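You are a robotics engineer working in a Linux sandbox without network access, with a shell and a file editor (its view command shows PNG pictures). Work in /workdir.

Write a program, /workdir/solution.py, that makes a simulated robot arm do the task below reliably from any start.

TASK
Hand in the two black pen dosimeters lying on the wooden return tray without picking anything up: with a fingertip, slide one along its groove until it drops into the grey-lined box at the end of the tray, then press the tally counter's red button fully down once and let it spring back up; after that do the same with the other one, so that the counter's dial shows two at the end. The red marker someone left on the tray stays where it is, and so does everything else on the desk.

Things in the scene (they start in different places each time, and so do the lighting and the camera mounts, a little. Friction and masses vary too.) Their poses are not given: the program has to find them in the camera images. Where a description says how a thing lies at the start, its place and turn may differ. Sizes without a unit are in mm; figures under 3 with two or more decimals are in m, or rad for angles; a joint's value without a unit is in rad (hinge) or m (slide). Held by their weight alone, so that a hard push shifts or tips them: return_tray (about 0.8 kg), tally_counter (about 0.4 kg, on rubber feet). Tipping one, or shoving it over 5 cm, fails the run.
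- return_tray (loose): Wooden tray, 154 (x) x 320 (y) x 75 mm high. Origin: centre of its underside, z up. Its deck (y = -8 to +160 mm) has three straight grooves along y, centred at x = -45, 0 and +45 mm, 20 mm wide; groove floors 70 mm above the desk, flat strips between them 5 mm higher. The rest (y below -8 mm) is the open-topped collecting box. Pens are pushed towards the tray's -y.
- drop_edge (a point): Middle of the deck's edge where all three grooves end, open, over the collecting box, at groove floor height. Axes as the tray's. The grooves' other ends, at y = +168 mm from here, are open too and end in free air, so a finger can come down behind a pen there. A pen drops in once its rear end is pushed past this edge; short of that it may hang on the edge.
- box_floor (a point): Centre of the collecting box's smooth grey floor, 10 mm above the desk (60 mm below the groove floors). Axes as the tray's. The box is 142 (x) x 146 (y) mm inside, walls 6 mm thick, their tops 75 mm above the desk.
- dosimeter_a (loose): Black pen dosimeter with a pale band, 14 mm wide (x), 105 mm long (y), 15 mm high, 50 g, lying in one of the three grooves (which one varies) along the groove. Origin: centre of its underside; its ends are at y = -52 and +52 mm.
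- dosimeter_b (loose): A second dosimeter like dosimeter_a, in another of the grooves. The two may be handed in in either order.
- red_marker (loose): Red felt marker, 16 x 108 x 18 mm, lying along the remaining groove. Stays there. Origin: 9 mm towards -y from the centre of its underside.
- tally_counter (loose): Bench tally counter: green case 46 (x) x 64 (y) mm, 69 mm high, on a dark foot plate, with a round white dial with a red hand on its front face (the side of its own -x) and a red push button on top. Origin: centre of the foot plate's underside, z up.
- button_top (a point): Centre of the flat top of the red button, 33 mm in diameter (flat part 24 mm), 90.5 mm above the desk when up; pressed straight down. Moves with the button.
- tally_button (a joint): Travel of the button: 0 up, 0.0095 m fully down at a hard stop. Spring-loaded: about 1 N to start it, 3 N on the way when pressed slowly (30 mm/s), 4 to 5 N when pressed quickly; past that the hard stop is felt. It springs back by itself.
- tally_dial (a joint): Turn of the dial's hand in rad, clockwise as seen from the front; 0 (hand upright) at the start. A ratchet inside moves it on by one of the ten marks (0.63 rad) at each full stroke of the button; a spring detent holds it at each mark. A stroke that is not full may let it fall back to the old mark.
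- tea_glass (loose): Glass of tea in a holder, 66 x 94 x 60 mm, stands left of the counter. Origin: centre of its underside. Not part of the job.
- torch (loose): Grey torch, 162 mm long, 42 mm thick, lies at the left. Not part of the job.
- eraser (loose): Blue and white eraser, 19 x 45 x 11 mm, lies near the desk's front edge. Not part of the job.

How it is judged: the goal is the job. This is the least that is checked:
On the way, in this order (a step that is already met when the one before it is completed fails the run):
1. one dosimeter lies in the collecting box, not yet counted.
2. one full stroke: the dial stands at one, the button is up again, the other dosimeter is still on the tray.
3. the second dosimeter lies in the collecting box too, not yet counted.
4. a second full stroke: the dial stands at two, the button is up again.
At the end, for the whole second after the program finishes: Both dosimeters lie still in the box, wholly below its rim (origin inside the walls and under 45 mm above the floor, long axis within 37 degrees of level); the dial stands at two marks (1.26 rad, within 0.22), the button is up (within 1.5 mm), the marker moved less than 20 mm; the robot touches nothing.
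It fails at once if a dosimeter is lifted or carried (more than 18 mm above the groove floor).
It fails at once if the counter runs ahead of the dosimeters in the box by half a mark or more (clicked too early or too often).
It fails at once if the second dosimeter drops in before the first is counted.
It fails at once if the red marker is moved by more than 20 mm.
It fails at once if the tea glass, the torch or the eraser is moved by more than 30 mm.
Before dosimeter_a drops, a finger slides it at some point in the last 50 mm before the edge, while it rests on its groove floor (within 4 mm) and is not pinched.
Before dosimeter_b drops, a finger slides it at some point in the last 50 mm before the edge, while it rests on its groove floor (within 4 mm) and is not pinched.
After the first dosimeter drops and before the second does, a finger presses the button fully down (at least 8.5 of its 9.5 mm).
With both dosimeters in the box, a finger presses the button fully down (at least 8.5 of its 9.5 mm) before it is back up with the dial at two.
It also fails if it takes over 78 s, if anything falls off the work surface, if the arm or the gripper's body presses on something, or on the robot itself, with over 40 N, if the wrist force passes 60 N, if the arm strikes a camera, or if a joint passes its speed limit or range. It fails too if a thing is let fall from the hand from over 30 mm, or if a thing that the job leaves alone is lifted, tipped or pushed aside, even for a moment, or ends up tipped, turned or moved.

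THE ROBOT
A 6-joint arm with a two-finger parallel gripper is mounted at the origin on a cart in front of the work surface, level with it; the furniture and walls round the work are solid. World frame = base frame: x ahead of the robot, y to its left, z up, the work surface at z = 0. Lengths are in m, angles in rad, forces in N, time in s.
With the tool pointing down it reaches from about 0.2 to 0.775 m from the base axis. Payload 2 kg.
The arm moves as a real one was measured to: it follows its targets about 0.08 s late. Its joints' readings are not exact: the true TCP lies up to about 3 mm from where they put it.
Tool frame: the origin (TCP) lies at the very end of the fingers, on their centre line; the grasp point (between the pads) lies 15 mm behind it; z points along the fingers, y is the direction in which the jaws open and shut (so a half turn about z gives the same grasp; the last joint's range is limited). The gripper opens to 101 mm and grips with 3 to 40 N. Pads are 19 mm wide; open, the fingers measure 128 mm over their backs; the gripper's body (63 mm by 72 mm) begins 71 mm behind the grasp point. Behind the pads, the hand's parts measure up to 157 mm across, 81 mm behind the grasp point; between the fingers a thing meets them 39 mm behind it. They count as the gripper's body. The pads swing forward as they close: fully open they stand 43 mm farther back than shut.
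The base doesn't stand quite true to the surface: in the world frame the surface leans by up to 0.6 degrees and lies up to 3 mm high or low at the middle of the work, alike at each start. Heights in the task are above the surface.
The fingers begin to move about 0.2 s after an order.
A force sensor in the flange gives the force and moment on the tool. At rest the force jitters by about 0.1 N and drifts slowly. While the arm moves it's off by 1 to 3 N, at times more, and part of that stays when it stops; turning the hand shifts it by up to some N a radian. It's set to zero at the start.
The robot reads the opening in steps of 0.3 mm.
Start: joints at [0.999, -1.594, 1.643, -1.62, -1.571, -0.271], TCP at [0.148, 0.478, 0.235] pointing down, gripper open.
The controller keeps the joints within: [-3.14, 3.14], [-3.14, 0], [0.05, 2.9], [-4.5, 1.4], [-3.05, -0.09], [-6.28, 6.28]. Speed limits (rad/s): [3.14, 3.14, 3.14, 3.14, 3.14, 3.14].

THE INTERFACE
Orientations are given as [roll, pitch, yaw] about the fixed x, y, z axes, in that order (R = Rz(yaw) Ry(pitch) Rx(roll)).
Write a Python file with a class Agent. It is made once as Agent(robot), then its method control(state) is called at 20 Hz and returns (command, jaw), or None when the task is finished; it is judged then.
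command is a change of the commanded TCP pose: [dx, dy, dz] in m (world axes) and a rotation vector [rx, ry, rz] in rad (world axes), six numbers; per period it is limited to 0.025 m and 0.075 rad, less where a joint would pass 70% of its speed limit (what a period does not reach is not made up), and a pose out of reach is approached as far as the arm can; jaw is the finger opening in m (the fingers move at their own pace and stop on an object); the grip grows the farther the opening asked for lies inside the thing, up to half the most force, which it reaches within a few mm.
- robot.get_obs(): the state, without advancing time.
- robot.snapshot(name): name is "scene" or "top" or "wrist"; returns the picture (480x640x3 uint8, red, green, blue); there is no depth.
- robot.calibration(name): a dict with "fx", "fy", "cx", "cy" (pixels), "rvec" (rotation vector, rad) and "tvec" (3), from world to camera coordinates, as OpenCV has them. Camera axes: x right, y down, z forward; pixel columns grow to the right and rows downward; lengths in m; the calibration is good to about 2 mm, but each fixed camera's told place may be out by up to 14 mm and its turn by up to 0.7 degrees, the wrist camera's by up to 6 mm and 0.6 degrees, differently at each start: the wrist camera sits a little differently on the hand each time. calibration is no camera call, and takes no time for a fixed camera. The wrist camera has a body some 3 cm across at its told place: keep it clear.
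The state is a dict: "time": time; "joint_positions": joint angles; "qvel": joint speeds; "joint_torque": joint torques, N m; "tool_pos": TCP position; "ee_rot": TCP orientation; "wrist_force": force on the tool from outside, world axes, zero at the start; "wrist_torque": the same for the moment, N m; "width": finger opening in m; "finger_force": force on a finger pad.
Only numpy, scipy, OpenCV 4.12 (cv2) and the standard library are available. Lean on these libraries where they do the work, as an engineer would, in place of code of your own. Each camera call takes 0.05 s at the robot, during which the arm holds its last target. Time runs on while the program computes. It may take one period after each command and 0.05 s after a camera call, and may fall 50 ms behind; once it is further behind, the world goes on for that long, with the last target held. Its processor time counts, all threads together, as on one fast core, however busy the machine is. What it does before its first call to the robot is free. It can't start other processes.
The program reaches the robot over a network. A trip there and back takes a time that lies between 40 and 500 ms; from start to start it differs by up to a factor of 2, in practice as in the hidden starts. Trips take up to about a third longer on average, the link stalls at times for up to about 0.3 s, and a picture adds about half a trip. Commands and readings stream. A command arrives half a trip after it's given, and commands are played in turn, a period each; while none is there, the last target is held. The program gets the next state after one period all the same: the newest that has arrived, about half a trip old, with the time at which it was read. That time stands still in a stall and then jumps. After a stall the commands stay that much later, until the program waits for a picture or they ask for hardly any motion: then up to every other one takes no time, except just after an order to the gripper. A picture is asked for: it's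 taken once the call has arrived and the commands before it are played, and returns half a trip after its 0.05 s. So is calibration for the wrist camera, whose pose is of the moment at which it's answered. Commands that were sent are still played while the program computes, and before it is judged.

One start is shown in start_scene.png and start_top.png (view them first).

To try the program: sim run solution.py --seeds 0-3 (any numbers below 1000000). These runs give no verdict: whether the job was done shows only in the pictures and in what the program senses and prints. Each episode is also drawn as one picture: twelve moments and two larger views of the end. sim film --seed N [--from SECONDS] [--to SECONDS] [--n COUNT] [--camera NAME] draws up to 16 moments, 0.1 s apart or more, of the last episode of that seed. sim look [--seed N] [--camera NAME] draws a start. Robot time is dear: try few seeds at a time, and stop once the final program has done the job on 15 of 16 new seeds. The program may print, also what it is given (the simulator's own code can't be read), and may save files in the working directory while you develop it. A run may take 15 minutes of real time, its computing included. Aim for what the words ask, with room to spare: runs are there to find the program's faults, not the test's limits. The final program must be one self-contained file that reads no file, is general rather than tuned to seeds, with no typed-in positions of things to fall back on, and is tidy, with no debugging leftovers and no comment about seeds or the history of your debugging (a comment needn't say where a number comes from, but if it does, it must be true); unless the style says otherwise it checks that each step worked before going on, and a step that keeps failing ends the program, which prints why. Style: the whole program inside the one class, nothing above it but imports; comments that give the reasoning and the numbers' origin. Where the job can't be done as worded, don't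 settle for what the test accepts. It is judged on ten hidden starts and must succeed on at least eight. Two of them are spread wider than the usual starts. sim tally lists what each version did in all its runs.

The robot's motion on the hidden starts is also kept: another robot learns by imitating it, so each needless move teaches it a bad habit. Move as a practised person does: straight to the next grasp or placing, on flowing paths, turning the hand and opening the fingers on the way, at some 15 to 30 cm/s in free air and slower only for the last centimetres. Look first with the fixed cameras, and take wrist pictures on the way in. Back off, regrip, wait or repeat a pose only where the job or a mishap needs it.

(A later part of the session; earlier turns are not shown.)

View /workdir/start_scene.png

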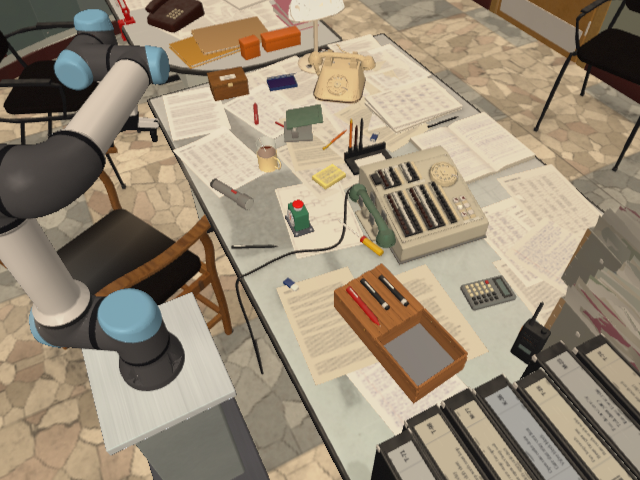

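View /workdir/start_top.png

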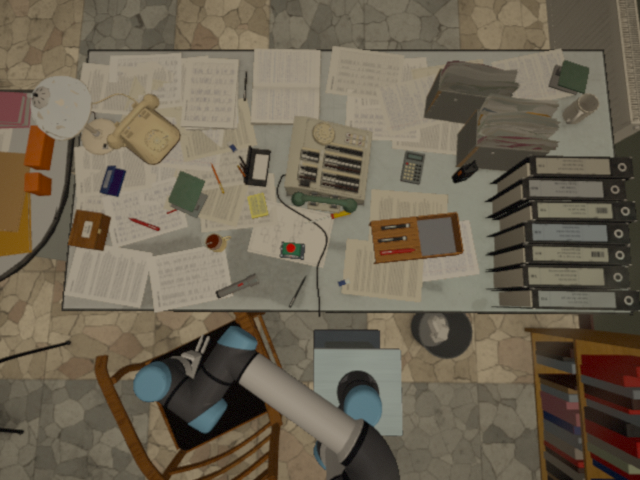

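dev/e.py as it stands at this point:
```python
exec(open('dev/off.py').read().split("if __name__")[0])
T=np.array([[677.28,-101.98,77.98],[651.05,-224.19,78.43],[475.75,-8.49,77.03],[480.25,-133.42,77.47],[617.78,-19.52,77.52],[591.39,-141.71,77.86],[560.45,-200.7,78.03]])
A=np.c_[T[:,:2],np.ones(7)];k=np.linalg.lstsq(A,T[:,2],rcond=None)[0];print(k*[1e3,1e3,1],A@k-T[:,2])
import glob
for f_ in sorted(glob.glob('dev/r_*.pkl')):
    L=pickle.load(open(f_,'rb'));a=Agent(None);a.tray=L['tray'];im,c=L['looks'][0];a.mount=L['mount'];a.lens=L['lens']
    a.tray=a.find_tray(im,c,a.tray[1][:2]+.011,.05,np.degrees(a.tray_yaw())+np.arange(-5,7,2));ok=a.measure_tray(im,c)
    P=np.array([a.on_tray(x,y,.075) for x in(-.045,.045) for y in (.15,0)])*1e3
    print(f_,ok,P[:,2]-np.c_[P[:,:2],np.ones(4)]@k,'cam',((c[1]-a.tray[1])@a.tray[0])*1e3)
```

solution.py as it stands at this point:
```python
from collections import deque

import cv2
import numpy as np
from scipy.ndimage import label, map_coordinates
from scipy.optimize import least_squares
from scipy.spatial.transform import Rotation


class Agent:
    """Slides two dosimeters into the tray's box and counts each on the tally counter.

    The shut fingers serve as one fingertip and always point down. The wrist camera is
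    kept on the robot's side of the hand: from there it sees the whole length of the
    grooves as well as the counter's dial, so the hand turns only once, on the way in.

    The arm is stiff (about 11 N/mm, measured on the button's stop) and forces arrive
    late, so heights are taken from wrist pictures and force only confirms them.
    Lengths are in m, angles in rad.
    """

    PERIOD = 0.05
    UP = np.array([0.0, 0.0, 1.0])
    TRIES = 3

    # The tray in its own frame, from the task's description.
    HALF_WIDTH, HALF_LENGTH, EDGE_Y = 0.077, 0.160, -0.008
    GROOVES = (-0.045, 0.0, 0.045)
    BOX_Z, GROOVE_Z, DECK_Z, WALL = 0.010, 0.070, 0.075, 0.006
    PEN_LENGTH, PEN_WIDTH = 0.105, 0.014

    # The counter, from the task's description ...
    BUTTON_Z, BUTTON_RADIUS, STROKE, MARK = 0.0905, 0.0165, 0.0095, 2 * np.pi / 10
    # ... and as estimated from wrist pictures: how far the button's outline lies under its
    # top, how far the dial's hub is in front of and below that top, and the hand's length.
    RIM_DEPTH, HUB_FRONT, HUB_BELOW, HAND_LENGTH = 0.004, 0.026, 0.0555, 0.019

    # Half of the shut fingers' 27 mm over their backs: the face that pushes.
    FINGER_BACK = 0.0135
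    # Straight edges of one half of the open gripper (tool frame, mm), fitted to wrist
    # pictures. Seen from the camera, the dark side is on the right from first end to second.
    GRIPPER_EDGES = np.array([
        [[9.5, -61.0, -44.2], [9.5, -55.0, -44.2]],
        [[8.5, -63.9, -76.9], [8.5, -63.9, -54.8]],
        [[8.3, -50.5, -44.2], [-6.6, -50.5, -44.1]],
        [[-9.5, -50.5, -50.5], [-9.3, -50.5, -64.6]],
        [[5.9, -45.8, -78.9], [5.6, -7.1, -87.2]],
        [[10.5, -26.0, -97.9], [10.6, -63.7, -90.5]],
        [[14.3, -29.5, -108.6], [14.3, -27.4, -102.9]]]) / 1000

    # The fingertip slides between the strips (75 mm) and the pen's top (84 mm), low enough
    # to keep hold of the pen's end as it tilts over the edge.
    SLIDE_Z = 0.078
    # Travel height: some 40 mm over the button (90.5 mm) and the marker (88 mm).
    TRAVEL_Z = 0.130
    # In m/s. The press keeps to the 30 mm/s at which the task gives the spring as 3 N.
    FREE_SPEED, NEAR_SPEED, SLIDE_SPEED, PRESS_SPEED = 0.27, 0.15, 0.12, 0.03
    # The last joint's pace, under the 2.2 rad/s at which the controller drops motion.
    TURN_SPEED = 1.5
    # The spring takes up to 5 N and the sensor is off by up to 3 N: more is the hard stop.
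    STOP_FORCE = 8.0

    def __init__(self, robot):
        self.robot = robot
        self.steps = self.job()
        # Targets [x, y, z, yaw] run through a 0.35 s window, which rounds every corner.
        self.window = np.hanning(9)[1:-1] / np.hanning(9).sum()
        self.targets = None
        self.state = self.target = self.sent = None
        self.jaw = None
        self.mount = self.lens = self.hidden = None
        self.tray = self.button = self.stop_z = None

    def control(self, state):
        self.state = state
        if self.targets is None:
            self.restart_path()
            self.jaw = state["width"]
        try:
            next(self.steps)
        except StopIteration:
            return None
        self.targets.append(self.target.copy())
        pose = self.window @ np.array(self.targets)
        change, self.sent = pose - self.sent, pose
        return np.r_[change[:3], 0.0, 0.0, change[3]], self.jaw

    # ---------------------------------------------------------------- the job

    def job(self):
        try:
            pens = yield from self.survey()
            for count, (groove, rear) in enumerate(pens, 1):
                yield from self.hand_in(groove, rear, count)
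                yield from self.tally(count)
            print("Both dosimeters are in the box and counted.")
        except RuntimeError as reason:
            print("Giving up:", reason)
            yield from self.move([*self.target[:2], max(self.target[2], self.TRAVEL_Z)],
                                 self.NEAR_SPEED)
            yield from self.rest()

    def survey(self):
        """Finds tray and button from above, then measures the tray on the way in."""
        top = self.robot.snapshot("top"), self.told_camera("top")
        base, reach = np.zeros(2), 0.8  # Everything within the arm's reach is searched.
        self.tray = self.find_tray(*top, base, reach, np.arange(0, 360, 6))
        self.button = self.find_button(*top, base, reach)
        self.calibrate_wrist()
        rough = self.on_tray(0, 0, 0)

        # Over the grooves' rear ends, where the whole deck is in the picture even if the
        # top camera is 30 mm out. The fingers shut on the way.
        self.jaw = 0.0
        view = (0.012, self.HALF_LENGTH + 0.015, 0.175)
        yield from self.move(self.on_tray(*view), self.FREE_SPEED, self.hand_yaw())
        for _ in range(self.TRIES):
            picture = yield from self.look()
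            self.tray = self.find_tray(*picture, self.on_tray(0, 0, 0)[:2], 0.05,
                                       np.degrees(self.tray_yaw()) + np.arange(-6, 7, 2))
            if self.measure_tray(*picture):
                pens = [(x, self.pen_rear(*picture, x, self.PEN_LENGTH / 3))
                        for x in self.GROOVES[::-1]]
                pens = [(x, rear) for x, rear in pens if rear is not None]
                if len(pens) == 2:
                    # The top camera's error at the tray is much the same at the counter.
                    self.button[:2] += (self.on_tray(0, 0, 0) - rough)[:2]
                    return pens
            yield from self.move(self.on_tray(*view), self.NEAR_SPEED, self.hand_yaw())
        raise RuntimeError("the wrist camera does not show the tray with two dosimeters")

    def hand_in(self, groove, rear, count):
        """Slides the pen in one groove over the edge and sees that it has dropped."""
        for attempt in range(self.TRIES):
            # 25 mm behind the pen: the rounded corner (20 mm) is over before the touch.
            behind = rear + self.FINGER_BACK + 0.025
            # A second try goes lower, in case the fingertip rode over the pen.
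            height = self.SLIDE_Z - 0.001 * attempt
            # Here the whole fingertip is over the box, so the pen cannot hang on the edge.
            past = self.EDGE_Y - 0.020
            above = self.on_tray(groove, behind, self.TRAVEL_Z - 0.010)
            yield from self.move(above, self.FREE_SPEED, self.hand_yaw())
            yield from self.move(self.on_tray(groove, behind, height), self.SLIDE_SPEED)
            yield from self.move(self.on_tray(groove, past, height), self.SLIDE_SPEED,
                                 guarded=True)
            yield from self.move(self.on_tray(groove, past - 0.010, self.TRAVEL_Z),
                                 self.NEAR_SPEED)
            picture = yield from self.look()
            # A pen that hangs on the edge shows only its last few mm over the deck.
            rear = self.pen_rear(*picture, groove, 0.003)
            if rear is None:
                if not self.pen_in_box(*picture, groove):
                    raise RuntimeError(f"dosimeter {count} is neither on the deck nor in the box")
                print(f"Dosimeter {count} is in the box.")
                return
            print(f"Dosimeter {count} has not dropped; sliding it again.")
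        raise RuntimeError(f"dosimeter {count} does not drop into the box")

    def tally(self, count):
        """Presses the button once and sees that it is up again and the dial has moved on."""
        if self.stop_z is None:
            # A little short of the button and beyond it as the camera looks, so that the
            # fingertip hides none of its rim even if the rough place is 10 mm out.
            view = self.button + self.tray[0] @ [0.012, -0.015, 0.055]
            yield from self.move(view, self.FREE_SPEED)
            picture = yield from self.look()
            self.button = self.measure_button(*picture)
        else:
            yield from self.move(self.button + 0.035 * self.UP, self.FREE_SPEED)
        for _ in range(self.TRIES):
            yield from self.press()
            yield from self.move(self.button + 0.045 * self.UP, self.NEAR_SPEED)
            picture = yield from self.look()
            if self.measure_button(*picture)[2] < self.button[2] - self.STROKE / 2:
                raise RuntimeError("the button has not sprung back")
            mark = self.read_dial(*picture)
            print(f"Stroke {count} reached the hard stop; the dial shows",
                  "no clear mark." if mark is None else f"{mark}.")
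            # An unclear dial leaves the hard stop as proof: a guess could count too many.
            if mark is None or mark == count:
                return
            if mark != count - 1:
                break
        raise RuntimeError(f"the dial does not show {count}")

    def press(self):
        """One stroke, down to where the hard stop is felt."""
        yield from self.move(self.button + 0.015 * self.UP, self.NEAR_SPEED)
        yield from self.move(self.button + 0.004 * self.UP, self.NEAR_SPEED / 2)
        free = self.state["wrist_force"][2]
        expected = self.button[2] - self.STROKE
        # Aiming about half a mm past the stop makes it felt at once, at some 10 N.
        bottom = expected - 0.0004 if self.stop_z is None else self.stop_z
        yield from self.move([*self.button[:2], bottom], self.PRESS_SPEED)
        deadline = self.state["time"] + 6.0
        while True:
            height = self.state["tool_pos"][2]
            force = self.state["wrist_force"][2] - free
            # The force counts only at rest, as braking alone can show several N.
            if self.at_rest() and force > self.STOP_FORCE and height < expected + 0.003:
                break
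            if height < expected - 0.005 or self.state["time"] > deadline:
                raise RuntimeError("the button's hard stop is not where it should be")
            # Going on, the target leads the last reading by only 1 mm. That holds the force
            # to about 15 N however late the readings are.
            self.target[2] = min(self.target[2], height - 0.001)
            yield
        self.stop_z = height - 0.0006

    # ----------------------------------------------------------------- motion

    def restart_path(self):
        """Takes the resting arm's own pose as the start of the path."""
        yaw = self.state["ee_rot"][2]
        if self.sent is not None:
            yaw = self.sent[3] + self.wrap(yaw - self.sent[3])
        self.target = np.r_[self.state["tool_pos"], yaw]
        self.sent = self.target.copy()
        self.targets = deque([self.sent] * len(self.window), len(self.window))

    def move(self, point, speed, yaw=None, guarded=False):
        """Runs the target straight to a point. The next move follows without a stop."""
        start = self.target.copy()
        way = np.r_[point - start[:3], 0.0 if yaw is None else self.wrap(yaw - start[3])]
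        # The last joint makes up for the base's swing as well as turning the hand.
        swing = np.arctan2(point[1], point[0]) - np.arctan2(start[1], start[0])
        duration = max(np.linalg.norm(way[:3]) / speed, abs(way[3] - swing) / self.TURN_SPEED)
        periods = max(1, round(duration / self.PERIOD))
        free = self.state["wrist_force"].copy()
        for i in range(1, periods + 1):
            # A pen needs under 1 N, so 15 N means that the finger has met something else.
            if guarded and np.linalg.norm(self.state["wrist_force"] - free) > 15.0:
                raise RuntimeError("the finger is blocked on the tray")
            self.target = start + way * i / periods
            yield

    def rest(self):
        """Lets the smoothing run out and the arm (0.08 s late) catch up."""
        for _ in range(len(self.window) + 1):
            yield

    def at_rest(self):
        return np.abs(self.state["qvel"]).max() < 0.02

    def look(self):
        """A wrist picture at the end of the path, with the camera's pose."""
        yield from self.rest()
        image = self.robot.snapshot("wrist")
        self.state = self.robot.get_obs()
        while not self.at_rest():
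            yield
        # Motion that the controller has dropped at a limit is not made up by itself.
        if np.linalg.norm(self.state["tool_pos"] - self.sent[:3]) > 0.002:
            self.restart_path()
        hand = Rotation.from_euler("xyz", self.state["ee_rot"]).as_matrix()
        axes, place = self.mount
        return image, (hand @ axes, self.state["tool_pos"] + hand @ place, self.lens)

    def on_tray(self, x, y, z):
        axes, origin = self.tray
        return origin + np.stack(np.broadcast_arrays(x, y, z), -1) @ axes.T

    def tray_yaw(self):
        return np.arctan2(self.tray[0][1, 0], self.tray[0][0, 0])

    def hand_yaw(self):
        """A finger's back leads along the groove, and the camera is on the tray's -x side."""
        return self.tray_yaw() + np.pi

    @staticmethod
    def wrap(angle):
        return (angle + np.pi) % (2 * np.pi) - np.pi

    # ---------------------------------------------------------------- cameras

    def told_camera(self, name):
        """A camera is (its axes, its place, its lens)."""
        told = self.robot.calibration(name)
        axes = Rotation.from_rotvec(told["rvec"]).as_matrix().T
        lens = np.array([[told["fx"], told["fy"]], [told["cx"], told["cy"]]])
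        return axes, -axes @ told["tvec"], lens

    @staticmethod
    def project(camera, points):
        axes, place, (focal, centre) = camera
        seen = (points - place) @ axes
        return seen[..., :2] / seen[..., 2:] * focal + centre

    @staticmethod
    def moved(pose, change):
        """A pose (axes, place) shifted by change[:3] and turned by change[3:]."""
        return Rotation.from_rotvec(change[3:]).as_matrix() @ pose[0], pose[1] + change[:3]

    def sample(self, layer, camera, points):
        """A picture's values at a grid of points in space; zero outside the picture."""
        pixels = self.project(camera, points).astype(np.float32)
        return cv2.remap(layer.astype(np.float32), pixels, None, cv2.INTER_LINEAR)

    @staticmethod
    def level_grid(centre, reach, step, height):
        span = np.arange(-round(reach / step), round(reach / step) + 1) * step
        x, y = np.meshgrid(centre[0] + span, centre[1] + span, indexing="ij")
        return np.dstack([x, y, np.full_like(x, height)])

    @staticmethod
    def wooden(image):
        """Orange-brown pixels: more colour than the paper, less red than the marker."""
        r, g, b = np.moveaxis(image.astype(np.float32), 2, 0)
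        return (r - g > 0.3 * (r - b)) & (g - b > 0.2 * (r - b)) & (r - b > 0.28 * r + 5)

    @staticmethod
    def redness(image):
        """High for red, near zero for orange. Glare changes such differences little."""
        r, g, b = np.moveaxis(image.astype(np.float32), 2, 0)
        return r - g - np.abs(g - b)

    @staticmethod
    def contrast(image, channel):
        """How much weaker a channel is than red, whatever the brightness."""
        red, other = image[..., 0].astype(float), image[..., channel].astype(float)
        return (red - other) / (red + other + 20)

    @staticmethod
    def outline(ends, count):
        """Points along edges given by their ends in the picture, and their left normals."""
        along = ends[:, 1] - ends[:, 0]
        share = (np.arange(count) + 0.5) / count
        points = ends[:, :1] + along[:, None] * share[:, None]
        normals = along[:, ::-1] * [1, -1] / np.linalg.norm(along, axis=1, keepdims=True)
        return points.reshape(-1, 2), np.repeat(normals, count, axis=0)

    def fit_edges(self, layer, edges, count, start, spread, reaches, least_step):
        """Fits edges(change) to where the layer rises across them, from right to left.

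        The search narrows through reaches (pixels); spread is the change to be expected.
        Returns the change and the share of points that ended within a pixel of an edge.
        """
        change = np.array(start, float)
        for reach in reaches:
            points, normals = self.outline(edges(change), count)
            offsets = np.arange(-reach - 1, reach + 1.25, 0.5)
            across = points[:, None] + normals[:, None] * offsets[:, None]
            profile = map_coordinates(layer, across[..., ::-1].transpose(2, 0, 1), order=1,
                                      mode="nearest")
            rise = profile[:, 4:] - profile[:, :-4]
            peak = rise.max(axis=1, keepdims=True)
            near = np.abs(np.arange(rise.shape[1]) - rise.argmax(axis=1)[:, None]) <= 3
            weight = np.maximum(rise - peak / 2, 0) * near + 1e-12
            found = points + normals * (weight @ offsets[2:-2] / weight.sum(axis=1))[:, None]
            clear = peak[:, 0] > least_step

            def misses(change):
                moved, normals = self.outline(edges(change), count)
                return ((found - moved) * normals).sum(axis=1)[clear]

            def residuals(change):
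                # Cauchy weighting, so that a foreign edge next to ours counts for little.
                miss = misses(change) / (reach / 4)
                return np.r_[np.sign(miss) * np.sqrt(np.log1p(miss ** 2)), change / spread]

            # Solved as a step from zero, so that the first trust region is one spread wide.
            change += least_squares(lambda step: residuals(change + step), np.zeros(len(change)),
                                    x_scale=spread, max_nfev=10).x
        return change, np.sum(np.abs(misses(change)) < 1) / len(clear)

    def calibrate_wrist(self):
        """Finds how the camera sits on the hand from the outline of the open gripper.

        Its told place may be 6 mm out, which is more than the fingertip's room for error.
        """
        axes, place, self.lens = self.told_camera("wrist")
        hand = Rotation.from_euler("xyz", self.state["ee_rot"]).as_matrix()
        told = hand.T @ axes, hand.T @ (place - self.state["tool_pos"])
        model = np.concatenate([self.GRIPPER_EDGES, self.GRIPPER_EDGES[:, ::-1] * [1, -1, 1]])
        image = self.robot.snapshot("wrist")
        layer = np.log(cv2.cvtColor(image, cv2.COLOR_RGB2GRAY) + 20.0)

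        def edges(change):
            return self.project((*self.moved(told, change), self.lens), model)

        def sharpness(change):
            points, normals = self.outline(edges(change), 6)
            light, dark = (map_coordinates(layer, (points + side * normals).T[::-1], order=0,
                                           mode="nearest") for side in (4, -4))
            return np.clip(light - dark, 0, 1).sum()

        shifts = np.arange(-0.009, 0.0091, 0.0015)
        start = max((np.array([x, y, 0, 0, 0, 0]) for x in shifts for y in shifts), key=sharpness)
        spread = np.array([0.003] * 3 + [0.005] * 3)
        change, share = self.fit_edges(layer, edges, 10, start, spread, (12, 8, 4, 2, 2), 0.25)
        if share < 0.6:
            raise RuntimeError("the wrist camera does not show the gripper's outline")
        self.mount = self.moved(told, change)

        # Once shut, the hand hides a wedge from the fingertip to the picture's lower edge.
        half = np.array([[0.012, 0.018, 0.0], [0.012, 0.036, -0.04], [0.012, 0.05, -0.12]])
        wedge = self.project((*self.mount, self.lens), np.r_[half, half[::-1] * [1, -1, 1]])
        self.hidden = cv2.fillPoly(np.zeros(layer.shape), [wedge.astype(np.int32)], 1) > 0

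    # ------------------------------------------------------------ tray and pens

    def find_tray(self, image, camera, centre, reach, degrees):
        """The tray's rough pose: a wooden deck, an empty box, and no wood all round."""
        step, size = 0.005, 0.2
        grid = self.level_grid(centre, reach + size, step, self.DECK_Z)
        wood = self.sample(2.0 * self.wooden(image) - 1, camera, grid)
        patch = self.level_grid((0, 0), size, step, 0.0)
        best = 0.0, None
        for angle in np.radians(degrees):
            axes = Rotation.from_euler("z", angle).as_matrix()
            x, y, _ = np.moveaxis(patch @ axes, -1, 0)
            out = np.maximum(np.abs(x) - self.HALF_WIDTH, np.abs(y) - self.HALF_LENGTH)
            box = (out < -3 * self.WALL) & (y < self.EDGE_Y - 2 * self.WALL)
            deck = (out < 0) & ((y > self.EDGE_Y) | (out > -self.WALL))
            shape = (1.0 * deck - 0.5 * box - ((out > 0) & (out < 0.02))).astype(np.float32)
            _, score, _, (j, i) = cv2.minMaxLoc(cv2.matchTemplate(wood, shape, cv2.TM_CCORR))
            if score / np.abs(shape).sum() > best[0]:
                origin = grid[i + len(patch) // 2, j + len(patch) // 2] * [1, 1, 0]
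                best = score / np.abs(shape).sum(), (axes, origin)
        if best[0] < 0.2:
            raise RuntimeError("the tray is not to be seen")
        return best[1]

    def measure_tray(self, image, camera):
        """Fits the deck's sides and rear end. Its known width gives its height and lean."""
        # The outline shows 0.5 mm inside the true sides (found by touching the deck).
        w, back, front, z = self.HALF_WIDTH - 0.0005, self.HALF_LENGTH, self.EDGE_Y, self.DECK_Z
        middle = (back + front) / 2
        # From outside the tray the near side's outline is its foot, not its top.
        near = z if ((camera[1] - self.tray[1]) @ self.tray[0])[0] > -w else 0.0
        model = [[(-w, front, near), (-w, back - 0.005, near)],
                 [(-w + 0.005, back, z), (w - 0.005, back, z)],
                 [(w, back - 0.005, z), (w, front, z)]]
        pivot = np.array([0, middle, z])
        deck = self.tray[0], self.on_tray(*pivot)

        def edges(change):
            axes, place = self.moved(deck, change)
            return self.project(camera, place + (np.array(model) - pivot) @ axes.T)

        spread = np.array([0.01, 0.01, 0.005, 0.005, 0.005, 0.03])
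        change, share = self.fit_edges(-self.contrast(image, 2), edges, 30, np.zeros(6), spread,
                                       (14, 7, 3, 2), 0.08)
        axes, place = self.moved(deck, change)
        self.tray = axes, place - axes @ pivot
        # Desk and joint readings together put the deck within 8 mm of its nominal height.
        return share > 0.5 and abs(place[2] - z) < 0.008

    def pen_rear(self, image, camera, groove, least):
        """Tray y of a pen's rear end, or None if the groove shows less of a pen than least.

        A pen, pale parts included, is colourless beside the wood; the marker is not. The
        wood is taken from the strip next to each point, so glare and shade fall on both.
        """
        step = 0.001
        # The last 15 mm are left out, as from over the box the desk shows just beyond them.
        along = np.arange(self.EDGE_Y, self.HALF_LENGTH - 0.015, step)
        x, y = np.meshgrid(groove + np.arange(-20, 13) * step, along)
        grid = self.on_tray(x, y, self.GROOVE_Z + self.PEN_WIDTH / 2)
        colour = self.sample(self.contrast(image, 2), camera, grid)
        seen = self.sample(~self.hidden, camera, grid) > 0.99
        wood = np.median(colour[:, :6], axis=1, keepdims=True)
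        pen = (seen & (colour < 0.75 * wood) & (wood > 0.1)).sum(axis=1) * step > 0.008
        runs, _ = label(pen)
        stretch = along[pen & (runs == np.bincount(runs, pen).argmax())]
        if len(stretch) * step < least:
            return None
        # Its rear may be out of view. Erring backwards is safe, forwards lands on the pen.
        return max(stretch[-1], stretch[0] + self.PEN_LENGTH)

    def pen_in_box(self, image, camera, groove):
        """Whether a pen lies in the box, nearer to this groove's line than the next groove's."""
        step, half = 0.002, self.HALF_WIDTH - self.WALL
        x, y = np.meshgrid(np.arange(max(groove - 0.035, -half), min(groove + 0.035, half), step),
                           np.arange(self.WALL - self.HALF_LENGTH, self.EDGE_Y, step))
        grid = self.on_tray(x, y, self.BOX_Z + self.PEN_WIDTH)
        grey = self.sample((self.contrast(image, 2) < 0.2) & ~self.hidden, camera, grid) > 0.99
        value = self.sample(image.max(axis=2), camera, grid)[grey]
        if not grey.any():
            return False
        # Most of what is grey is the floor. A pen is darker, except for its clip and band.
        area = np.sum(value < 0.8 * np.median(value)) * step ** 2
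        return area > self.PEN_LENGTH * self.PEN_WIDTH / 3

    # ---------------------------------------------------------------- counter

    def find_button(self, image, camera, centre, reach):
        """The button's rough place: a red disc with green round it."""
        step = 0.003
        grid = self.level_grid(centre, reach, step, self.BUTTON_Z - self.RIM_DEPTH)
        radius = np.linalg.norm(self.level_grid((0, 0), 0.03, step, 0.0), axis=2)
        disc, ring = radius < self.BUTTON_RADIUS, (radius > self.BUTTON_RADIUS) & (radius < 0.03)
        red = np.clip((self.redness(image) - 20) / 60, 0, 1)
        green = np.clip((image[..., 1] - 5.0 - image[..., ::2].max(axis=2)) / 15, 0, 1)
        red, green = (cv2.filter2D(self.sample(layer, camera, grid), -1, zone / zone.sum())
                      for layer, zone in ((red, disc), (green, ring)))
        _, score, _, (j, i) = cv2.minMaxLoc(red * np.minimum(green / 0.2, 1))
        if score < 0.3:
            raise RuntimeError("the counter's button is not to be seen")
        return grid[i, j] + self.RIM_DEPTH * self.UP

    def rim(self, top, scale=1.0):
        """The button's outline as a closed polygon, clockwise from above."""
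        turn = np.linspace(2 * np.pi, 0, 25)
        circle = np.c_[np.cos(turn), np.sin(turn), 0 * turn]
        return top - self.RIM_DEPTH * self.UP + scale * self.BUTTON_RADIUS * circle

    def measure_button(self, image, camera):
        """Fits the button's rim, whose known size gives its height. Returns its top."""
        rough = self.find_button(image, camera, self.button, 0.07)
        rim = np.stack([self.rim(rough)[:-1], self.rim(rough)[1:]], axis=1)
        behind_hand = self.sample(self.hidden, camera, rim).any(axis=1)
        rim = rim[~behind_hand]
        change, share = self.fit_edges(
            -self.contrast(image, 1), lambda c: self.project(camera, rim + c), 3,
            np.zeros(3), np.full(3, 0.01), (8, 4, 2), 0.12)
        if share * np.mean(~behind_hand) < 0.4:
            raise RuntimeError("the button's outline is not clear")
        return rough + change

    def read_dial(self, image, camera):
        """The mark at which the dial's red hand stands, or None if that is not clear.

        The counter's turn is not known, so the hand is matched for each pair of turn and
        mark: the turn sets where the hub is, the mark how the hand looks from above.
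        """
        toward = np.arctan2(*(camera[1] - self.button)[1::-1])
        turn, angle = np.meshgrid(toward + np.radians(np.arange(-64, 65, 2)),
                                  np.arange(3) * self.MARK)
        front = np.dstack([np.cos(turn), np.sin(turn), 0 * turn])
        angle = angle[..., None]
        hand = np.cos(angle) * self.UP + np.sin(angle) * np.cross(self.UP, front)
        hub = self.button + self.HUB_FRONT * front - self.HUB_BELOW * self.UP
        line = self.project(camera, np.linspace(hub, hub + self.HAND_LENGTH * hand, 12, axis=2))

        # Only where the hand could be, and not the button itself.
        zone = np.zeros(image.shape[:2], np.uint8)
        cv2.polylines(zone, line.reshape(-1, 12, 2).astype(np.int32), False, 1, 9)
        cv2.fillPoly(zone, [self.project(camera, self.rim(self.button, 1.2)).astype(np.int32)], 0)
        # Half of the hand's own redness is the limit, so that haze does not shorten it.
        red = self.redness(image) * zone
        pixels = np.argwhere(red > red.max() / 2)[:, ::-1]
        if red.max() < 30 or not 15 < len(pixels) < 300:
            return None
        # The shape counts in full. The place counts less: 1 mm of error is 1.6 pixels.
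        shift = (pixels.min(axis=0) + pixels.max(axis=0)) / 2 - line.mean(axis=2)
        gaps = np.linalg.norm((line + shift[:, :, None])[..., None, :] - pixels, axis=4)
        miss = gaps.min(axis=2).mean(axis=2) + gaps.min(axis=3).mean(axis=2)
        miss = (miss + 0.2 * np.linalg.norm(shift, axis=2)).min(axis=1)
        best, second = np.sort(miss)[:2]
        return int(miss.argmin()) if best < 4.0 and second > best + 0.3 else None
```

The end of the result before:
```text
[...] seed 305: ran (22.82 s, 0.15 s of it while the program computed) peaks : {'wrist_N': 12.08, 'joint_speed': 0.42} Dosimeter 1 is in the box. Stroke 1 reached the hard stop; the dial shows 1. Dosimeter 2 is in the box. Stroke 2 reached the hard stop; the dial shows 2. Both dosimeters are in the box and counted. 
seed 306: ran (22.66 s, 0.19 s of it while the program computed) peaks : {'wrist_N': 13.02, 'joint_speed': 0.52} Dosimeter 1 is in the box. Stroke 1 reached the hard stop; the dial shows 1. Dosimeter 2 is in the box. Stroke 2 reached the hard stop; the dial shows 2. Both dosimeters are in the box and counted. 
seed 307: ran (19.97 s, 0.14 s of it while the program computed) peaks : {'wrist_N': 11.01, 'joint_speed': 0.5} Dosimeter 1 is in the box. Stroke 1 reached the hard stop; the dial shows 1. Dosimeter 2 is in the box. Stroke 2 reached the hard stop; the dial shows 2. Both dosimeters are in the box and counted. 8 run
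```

```bash
cd /workdir; sim film --seed 304 --from 10.5 --to 15.9 --n 12 --camera wrist; ls pics/*304*
```

```bash
cd /workdir; sim run devrun.py --seeds 304 | grep -v "drawn\|fit"; python3 -c "
import pickle,cv2,numpy as np
K=pickle.load(open('dev/r_021.pkl','rb'))['looks']
cv2.imwrite('dev/z.png',np.hstack([cv2.resize(k[0][110:290,260:450,::-1],None,fx=3.3,fy=3.3,interpolation=2) for k in K[2:5]]))"
```

View /workdir/dev/z.png

```text
picture: /workdir/pics/part_2_304.png
pics/film_42_304.png
pics/part_2_304.png
```

```text
seed 304: ran (16.07 s, 0.17 s of it while the program computed)
  peaks (forces smoothed over 0.04 s; joint_speed as a share of its limit): {'wrist_N': 11.2, 'joint_speed': 0.49}
  printed:
       pens [ 45. 126. -45. 142.] deck [ 537.25 -195.21   77.42] [527.31 -35.52  77.11] btn rough [599.23 249.65  90.5 ]
    Dosimeter 1 is in the box.
       button [598.66 253.94  93.54] stop-expected -1.43 t 10.9333
    Stroke 1 reached the hard stop; the dial shows 0.
       button [598.66 253.94  93.54] stop-expected -1.47 t 13.325
    Stroke 1 reached the hard stop; the dial shows 2.
    Giving up: the dial does not show 1
    /workdir/dev/r_021.pkl
1 run
```

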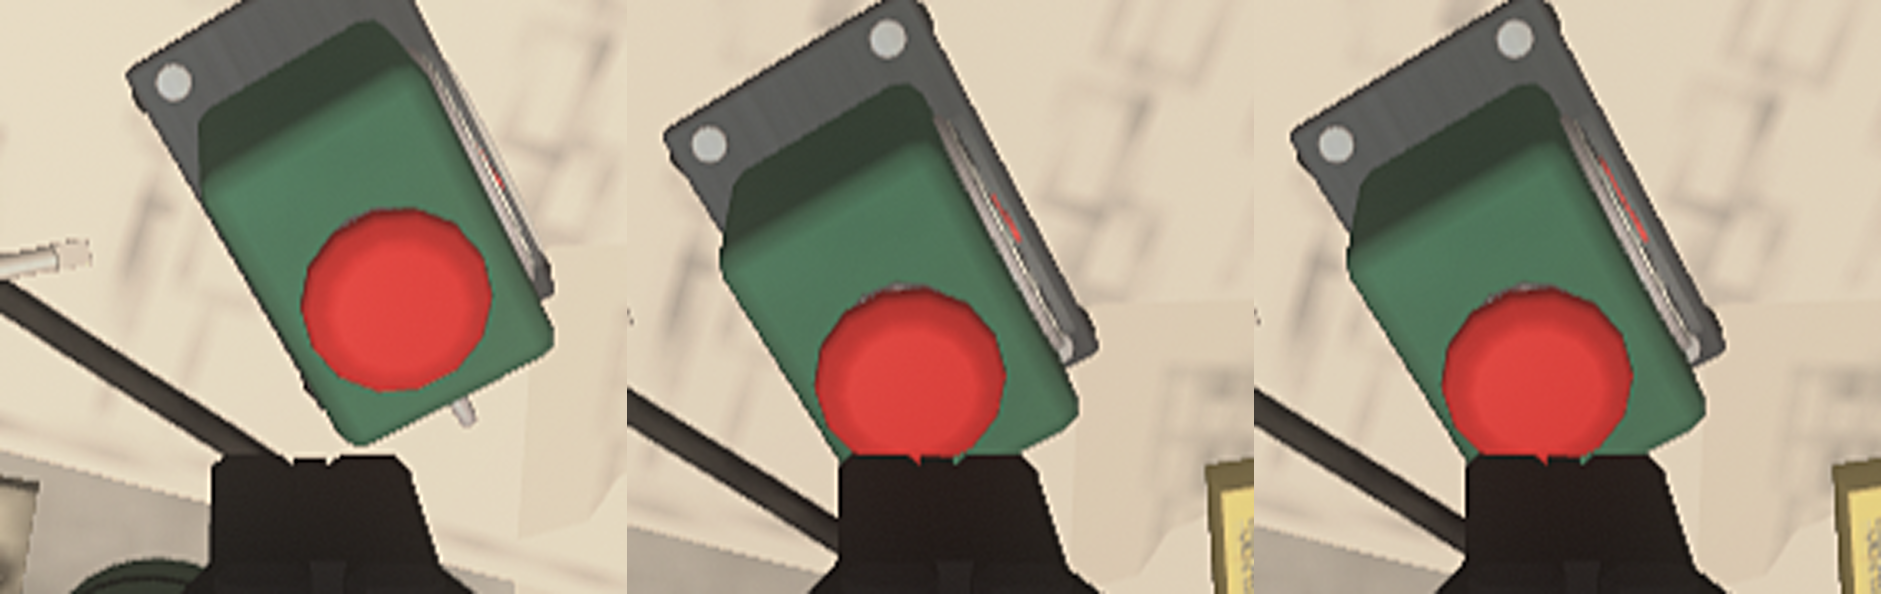

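```bash
cd /workdir; python3 - <<'E'
s=open('solution.py').read()
def rep(a,b):
    global s
    assert s.count(a)==1,a
    s=s.replace(a,b)
rep("np.arange(-64, 65, 2)","np.arange(-70, 71, 2)")
rep('''        miss = (miss + 0.2 * np.linalg.norm(shift, axis=2)).min(axis=1)
''','''        miss += 0.2 * np.linalg.norm(shift, axis=2)
        # Seen more than 35 degrees from the side, the bezel may hide the hand's tip.
        if abs(turn.flat[miss.argmin()] - toward) > np.radians(35):
            return None
        miss = miss.min(axis=1)
''')
open('solution.py','w').write(s)
E
cat > dev/e10.py <<'E'
import glob,pickle
from collections import Counter
exec(open('solution.py').read().replace("        # Seen more than 35","        self.d=(round(np.degrees(turn.flat[miss.argmin()]-toward)),miss.min(1).round(1).tolist())\n        # Seen more than 35"))
rng=np.random.default_rng(0);C=Counter()
for f_ in sorted(glob.glob('dev/r_*.pkl')):
    L=pickle.load(open(f_,'rb'));K=L['looks'];a=Agent(None);o=[]
    if len(K)<5:continue
    for m,k in ((1,3),(2,-1)):
        a.button=L['button'];a.d=None;o+=[a.read_dial(*K[k]),a.d]
        for i in range(15):a.button=L['button']+rng.uniform(-1,1,3)*[.002,.002,.003];C[m,a.read_dial(*K[k])]+=1
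    print(f_,*o)
print(C)
E
python3 dev/e10.py
```

```text
dev/r_000.pkl 1 (4, [7.2, 1.4, 4.1]) 2 (4, [10.3, 4.0, 1.7])
dev/r_001.pkl None (-40, [6.3, 1.8, 4.7]) None (-40, [8.8, 4.9, 1.7])
dev/r_002.pkl 1 (-4, [7.5, 1.6, 4.7]) 2 (-4, [10.8, 4.4, 1.6])
dev/r_004.pkl 1 (-8, [7.9, 1.6, 4.6]) 2 (-10, [11.1, 4.7, 1.5])
dev/r_005.pkl 1 (-24, [8.8, 1.8, 4.9]) 2 (-24, [9.9, 4.5, 1.8])
dev/r_006.pkl 1 (22, [6.5, 1.4, 3.6]) 2 (22, [9.2, 3.4, 1.5])
dev/r_007.pkl None (-54, [5.1, 1.5, 4.7]) None (-54, [6.9, 4.9, 1.9])
dev/r_008.pkl 1 (18, [6.8, 1.6, 3.7]) 2 (16, [9.6, 3.2, 1.7])
dev/r_009.pkl 1 (4, [8.0, 1.3, 4.1]) 2 (2, [10.7, 3.9, 1.6])
dev/r_010.pkl 1 (2, [7.8, 1.8, 4.2]) 2 (2, [10.4, 4.1, 1.6])
dev/r_011.pkl 1 (-8, [7.6, 1.7, 4.6]) 2 (-8, [11.2, 4.4, 1.6])
dev/r_012.pkl 1 (20, [9.8, 2.1, 4.3]) 2 (18, [9.4, 3.5, 1.5])
dev/r_013.pkl 1 (-14, [7.7, 1.6, 4.4]) 2 (-16, [10.9, 4.6, 1.4])
dev/r_014.pkl 1 (30, [6.5, 1.6, 3.1]) 2 (28, [8.0, 3.0, 1.6])
dev/r_016.pkl 1 (-16, [7.5, 1.7, 4.8]) 2 (-18, [10.7, 4.9, 1.6])
dev/r_017.pkl 1 (16, [7.0, 1.5, 3.9]) 2 (14, [9.8, 3.6, 1.5])
dev/r_018.pkl 1 (14, [6.7, 1.8, 3.9]) 2 (14, [9.7, 3.6, 1.6])
dev/r_019.pkl 1 (-14, [8.2, 2.1, 5.3]) 2 (-14, [10.2, 4.2, 1.7])
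dev/r_020.pkl 1 (14, [7.1, 1.7, 3.9]) 2 (12, [10.3, 3.7, 1.7])
dev/r_021.pkl None (-70, [2.0, 1.6, 4.0]) None (-70, [4.9, 4.3, 1.8])
Counter({(1, 1): 255, (2, 2): 253, (2, None): 47, (1, None): 45})
```

```bash
cd /workdir; f(){ sim run solution.py --seeds $1 | grep -v "drawn\|printed:" | paste -sd' ' | sed 's/seed /\nseed /g; s/  */ /g; s/(forces smoothed[^)]*)//g; s/reached the hard stop; the dial shows/stop, dial/g; s/ of it while the program computed//g'; }; f 304,400-406; f 407-415; sim tally | tail -4
```

```text

seed 304: ran (21.43 s, 0.14 s) peaks : {'wrist_N': 11.83, 'joint_speed': 0.49} Dosimeter 1 is in the box. Stroke 1 stop, dial no clear mark. Dosimeter 2 is in the box. Stroke 2 stop, dial no clear mark. Both dosimeters are in the box and counted. 
seed 400: ran (20.86 s, 0.17 s) peaks : {'wrist_N': 11.46, 'joint_speed': 0.44} Dosimeter 1 is in the box. Stroke 1 stop, dial no clear mark. Dosimeter 2 is in the box. Stroke 2 stop, dial no clear mark. Both dosimeters are in the box and counted. 
seed 401: ran (23.67 s, 0.19 s) peaks : {'wrist_N': 10.46, 'joint_speed': 0.53} Dosimeter 1 is in the box. Stroke 1 stop, dial 1. Dosimeter 2 is in the box. Stroke 2 stop, dial 2. Both dosimeters are in the box and counted. 
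seed 402: ran (21.73 s, 0.17 s) peaks : {'wrist_N': 11.4, 'joint_speed': 0.48} Dosimeter 1 is in the box. Stroke 1 stop, dial 1. Dosimeter 2 is in the box. Stroke 2 stop, dial 2. Both dosimeters are in the box and counted. 
seed 403: ran (20.3 s, 0.16 s) peaks : {'wrist_N': 10.96, 'joint_speed': 0.5} Dosimeter 1 is in the box. Stroke 1 stop, dial 1. Dosimeter 2 is in the box. Stroke 2 stop, dial 2. Both dosimeters are in the box and counted. 
seed 404: ran (22.75 s, 0.17 s) peaks : {'wrist_N': 10.92, 'joint_speed': 0.44} Dosimeter 1 is in the box. Stroke 1 stop, dial no clear mark. Dosimeter 2 is in the box. Stroke 2 stop, dial no clear mark. Both dosimeters are in the box and counted. 
seed 405: ran (22.44 s, 0.17 s) peaks : {'wrist_N': 10.86, 'joint_speed': 0.47} Dosimeter 1 is in the box. Stroke 1 stop, dial no clear mark. Dosimeter 2 is in the box. Stroke 2 stop, dial no clear mark. Both dosimeters are in the box and counted. 
seed 406: ran (22.72 s, 0.15 s) peaks : {'wrist_N': 12.58, 'joint_speed': 0.47} Dosimeter 1 is in the box. Stroke 1 stop, dial 1. Dosimeter 2 is in the box. Stroke 2 stop, dial 2. Both dosimeters are in the box and counted. 8 run

seed 407: ran (23.47 s, 0.19 s) peaks : {'wrist_N': 10.8, 'joint_speed': 0.46} Dosimeter 1 is in the box. Stroke 1 stop, dial 1. Dosimeter 2 is in the box. Stroke 2 stop, dial 2. Both dosimeters are in the box and counted. 
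seed 408: ran (19.89 s, 0.17 s) peaks : {'wrist_N': 11.41, 'joint_speed': 0.45} Dosimeter 1 is in the box. Stroke 1 stop, dial 1. Dosimeter 2 is in the box. Stroke 2 stop, dial 2. Both dosimeters are in the box and counted. 
seed 409: ran (24.07 s, 0.16 s) peaks : {'wrist_N': 9.65, 'joint_speed': 0.49} Dosimeter 1 is in the box. Stroke 1 stop, dial no clear mark. Dosimeter 2 is in the box. Stroke 2 stop, dial no clear mark. Both dosimeters are in the box and counted. 
seed 410: ran (22.17 s, 0.17 s) peaks : {'wrist_N': 12.19, 'joint_speed': 0.49} Dosimeter 1 is in the box. Stroke 1 stop, dial 1. Dosimeter 2 is in the box. Stroke 2 stop, dial 2. Both dosimeters are in the box and counted. 
seed 411: ran (22.11 s, 0.19 s) peaks : {'wrist_N': 11.73, 'joint_speed': 0.48} Dosimeter 1 is in the box. Stroke 1 stop, dial 1. Dosimeter 2 is in the box. Stroke 2 stop, dial 2. Both dosimeters are in the box and counted. 
seed 412: ran (20.98 s, 0.15 s) peaks : {'wrist_N': 12.05, 'joint_speed': 0.4} Dosimeter 1 is in the box. Stroke 1 stop, dial 1. Dosimeter 2 is in the box. Stroke 2 stop, dial 2. Both dosimeters are in the box and counted. 
seed 413: ran (22.0 s, 0.13 s) peaks : {'wrist_N': 15.44, 'joint_speed': 0.39} Dosimeter 1 is in the box. Stroke 1 stop, dial 1. Dosimeter 2 is in the box. Stroke 2 stop, dial 2. Both dosimeters are in the box and counted. 
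seed 414: ran (22.67 s, 0.19 s) peaks : {'wrist_N': 11.86, 'joint_speed': 0.48} Dosimeter 1 is in the box. Stroke 1 stop, dial 1. Dosimeter 2 is in the box. Stroke 2 stop, dial 2. Both dosimeters are in the box and counted. 
seed 415: ran (21.93 s, 0.17 s) peaks : {'wrist_N': 12.52, 'joint_speed': 0.42} Dosimeter 1 is in the box. Stroke 1 stop, dial 1. Dosimeter 2 is in the box. Stroke 2 stop, dial 2. Both dosimeters are in the box and counted. 9 run
version 8, devrun.py: 1 runs, on seeds 201; peak wrist force 1 N, highest fall 0 mm, largest shift of a thing to be left alone 0 mm
version 9, devrun.py: 6 runs, on seeds 118,141,147,201,205,304; peak wrist force 12 N, highest fall 15 mm, largest shift of a thing to be left alone 0 mm
version 10, solution.py: 8 runs, on seeds 300-307; peak wrist force 13 N, highest fall 15 mm, largest shift of a thing to be left alone 0 mm
version 11, solution.py as it stands: 17 runs, on seeds 304,400-415; peak wrist force 15 N, highest fall 16 mm, largest shift of a thing to be left alone 0 mm
```

```bash
cd /workdir; python3 -c "
import cv2,numpy as np,glob
T=[]
for s in range(400,416):
    im=cv2.imread(glob.glob(f'pics/film_*_{s}.png')[0]);w=im[675:,:600];t=im[675:,600:]
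    a=cv2.resize(w[90:260,230:430],(290,246),interpolation=2);b=cv2.resize(t[165:285,315:460],(200,246),interpolation=2)
    b=cv2.resize(t[160:290,310:465],(293,246),interpolation=2)
    c=np.hstack([a,b]);cv2.putText(c,str(s),(3,18),0,.6,(255,0,0),2);T.append(c)
T+=[T[0]*0]*2
cv2.imwrite('dev/m.png',np.vstack([np.hstack(T[i:i+3]) for i in range(0,18,3)]))"; sim film --seed 413 --from 4.6 --to 6.8 --n 12 --camera wrist; sim tally
```

View /workdir/dev/m.png

```text
picture: /workdir/pics/part_3_413.png
version 1, probe0.py: 2 runs, on seeds 0-1; peak wrist force 0 N, highest fall 0 mm, largest shift of a thing to be left alone 0 mm
version 2, probe1.py: 2 runs, on seeds 0-1; peak wrist force 36 N, highest fall 0 mm, largest shift of a thing to be left alone 0 mm
version 3, devrun.py: 3 runs, on seeds 2-4; peak wrist force 11 N, highest fall 15 mm, largest shift of a thing to be left alone 0 mm
version 4, devrun.py: 8 runs, on seeds 5-12; peak wrist force 18 N, highest fall 15 mm, largest shift of a thing to be left alone 0 mm
version 5, devrun.py: 4 runs, on seeds 8,15-17; peak wrist force 12 N, highest fall 15 mm, largest shift of a thing to be left alone 0 mm
version 6, devfault.py: 1 runs, on seeds 18; peak wrist force 13 N, highest fall 12 mm, largest shift of a thing to be left alone 0 mm
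version 7, solution.py: 8 runs, on seeds 200-207; peak wrist force 60 N, highest fall 15 mm, largest shift of a thing to be left alone 1 mm
version 8, devrun.py: 1 runs, on seeds 201; peak wrist force 1 N, highest fall 0 mm, largest shift of a thing to be left alone 0 mm
version 9, devrun.py: 6 runs, on seeds 118,141,147,201,205,304; peak wrist force 12 N, highest fall 15 mm, largest shift of a thing to be left alone 0 mm
version 10, solution.py: 8 runs, on seeds 300-307; peak wrist force 13 N, highest fall 15 mm, largest shift of a thing to be left alone 0 mm
version 11, solution.py as it stands: 17 runs, on seeds 304,400-415; peak wrist force 15 N, highest fall 16 mm, largest shift of a thing to be left alone 0 mm
```

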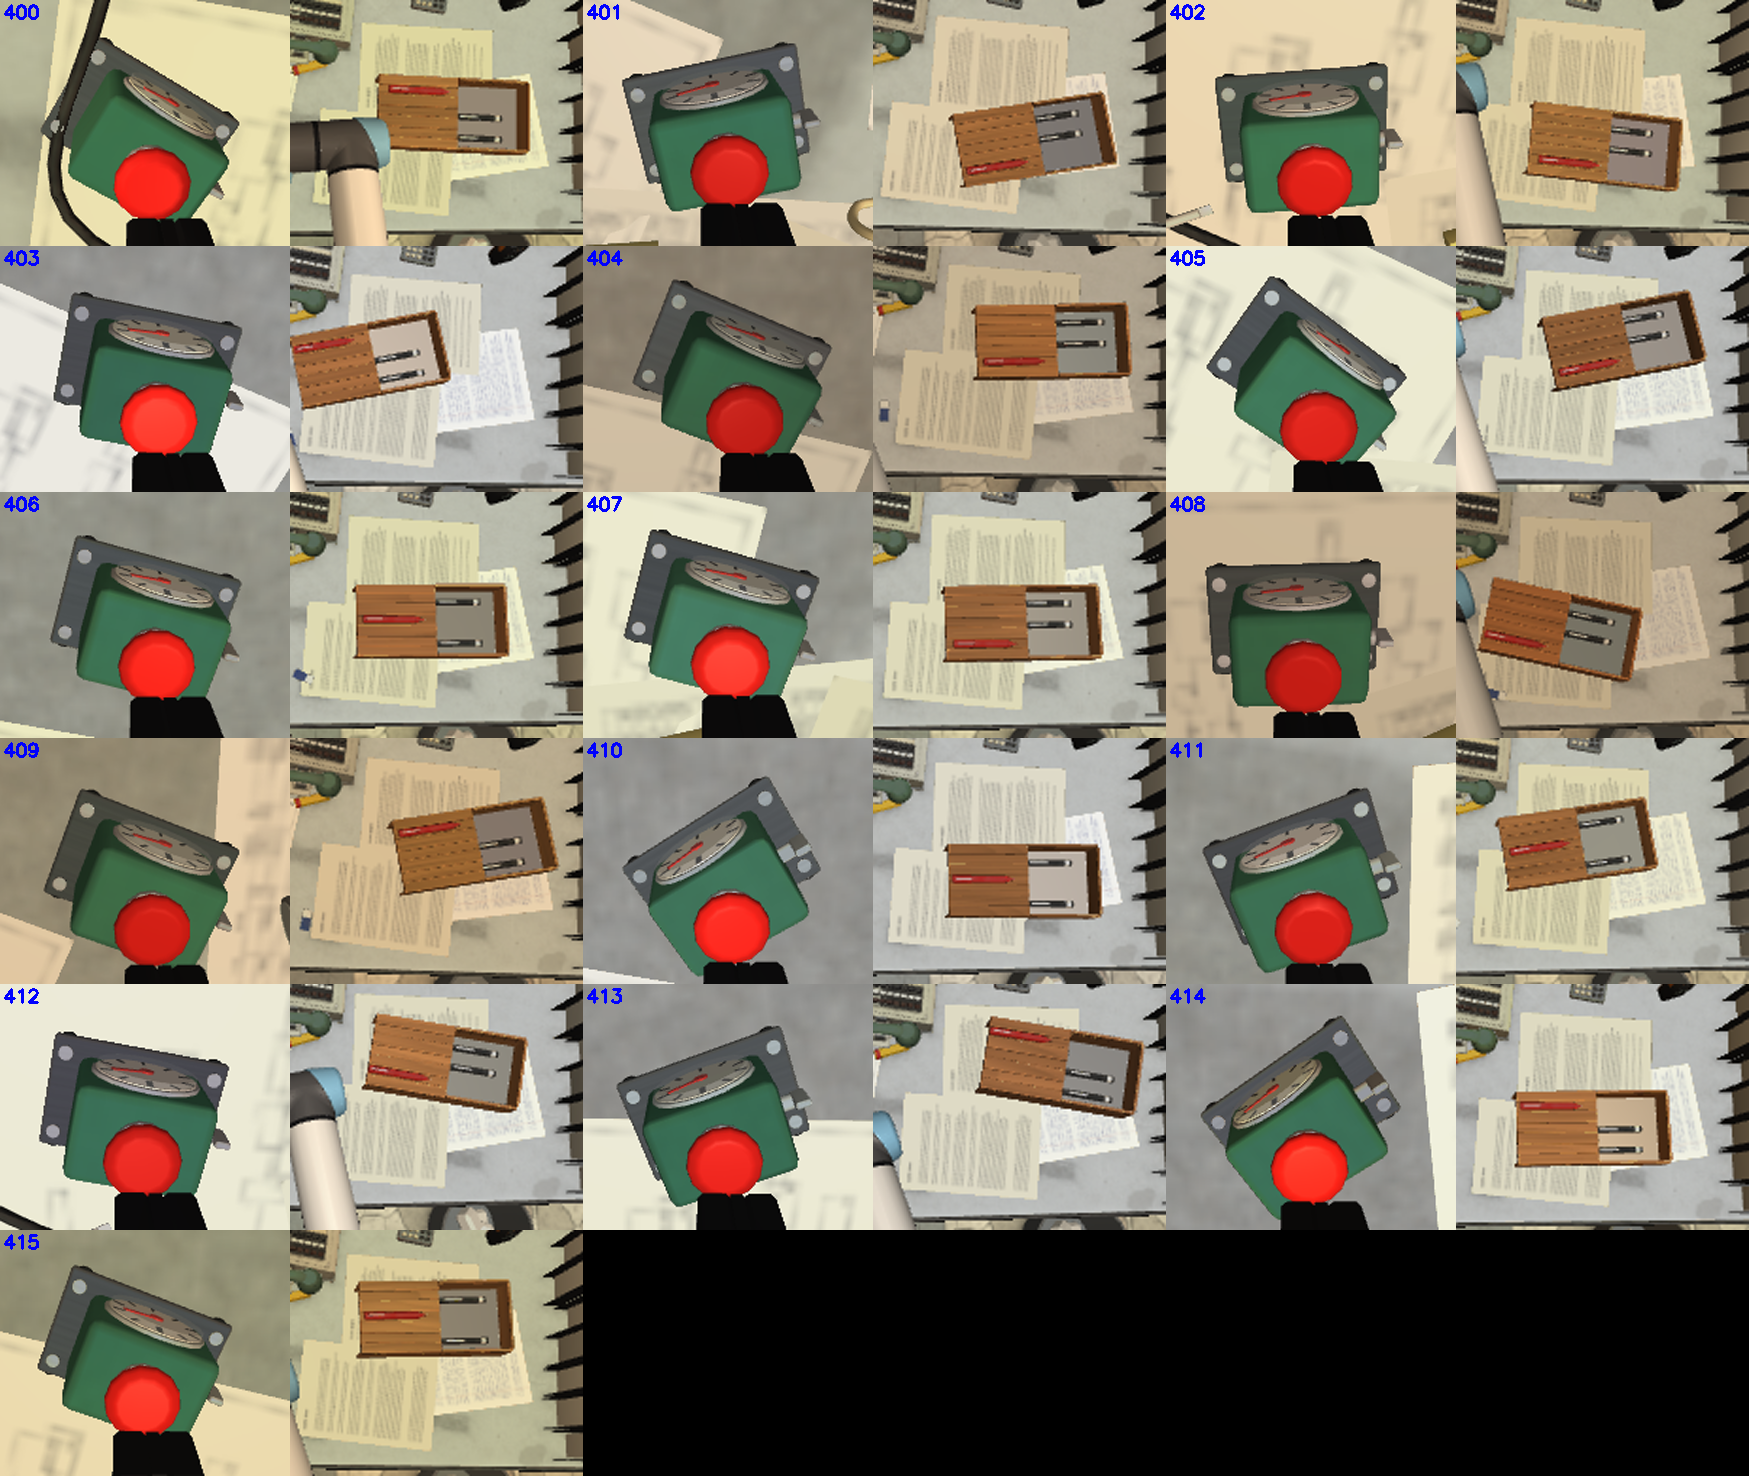

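View /workdir/pics/part_3_413.png

```bash
cd /workdir; mv probe0.py probe1.py devrun.py devfault.py dev/; rm -rf __pycache__; grep -n -i "seed\|dbg\|open(\|pickle" solution.py; wc -l solution.py; sim tally | tail -1
```

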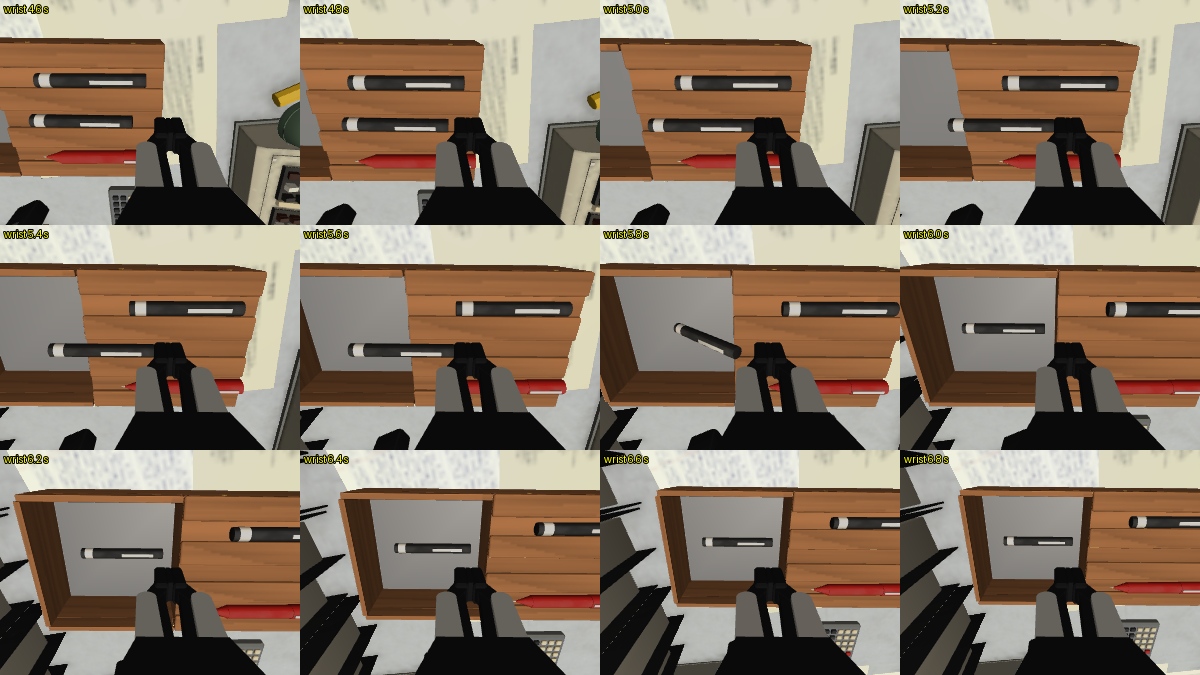

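```text
555 solution.py
version 11, solution.py as it stands: 17 runs, on seeds 304,400-415; peak wrist force 15 N, highest fall 16 mm, largest shift of a thing to be left alone 0 mm
```

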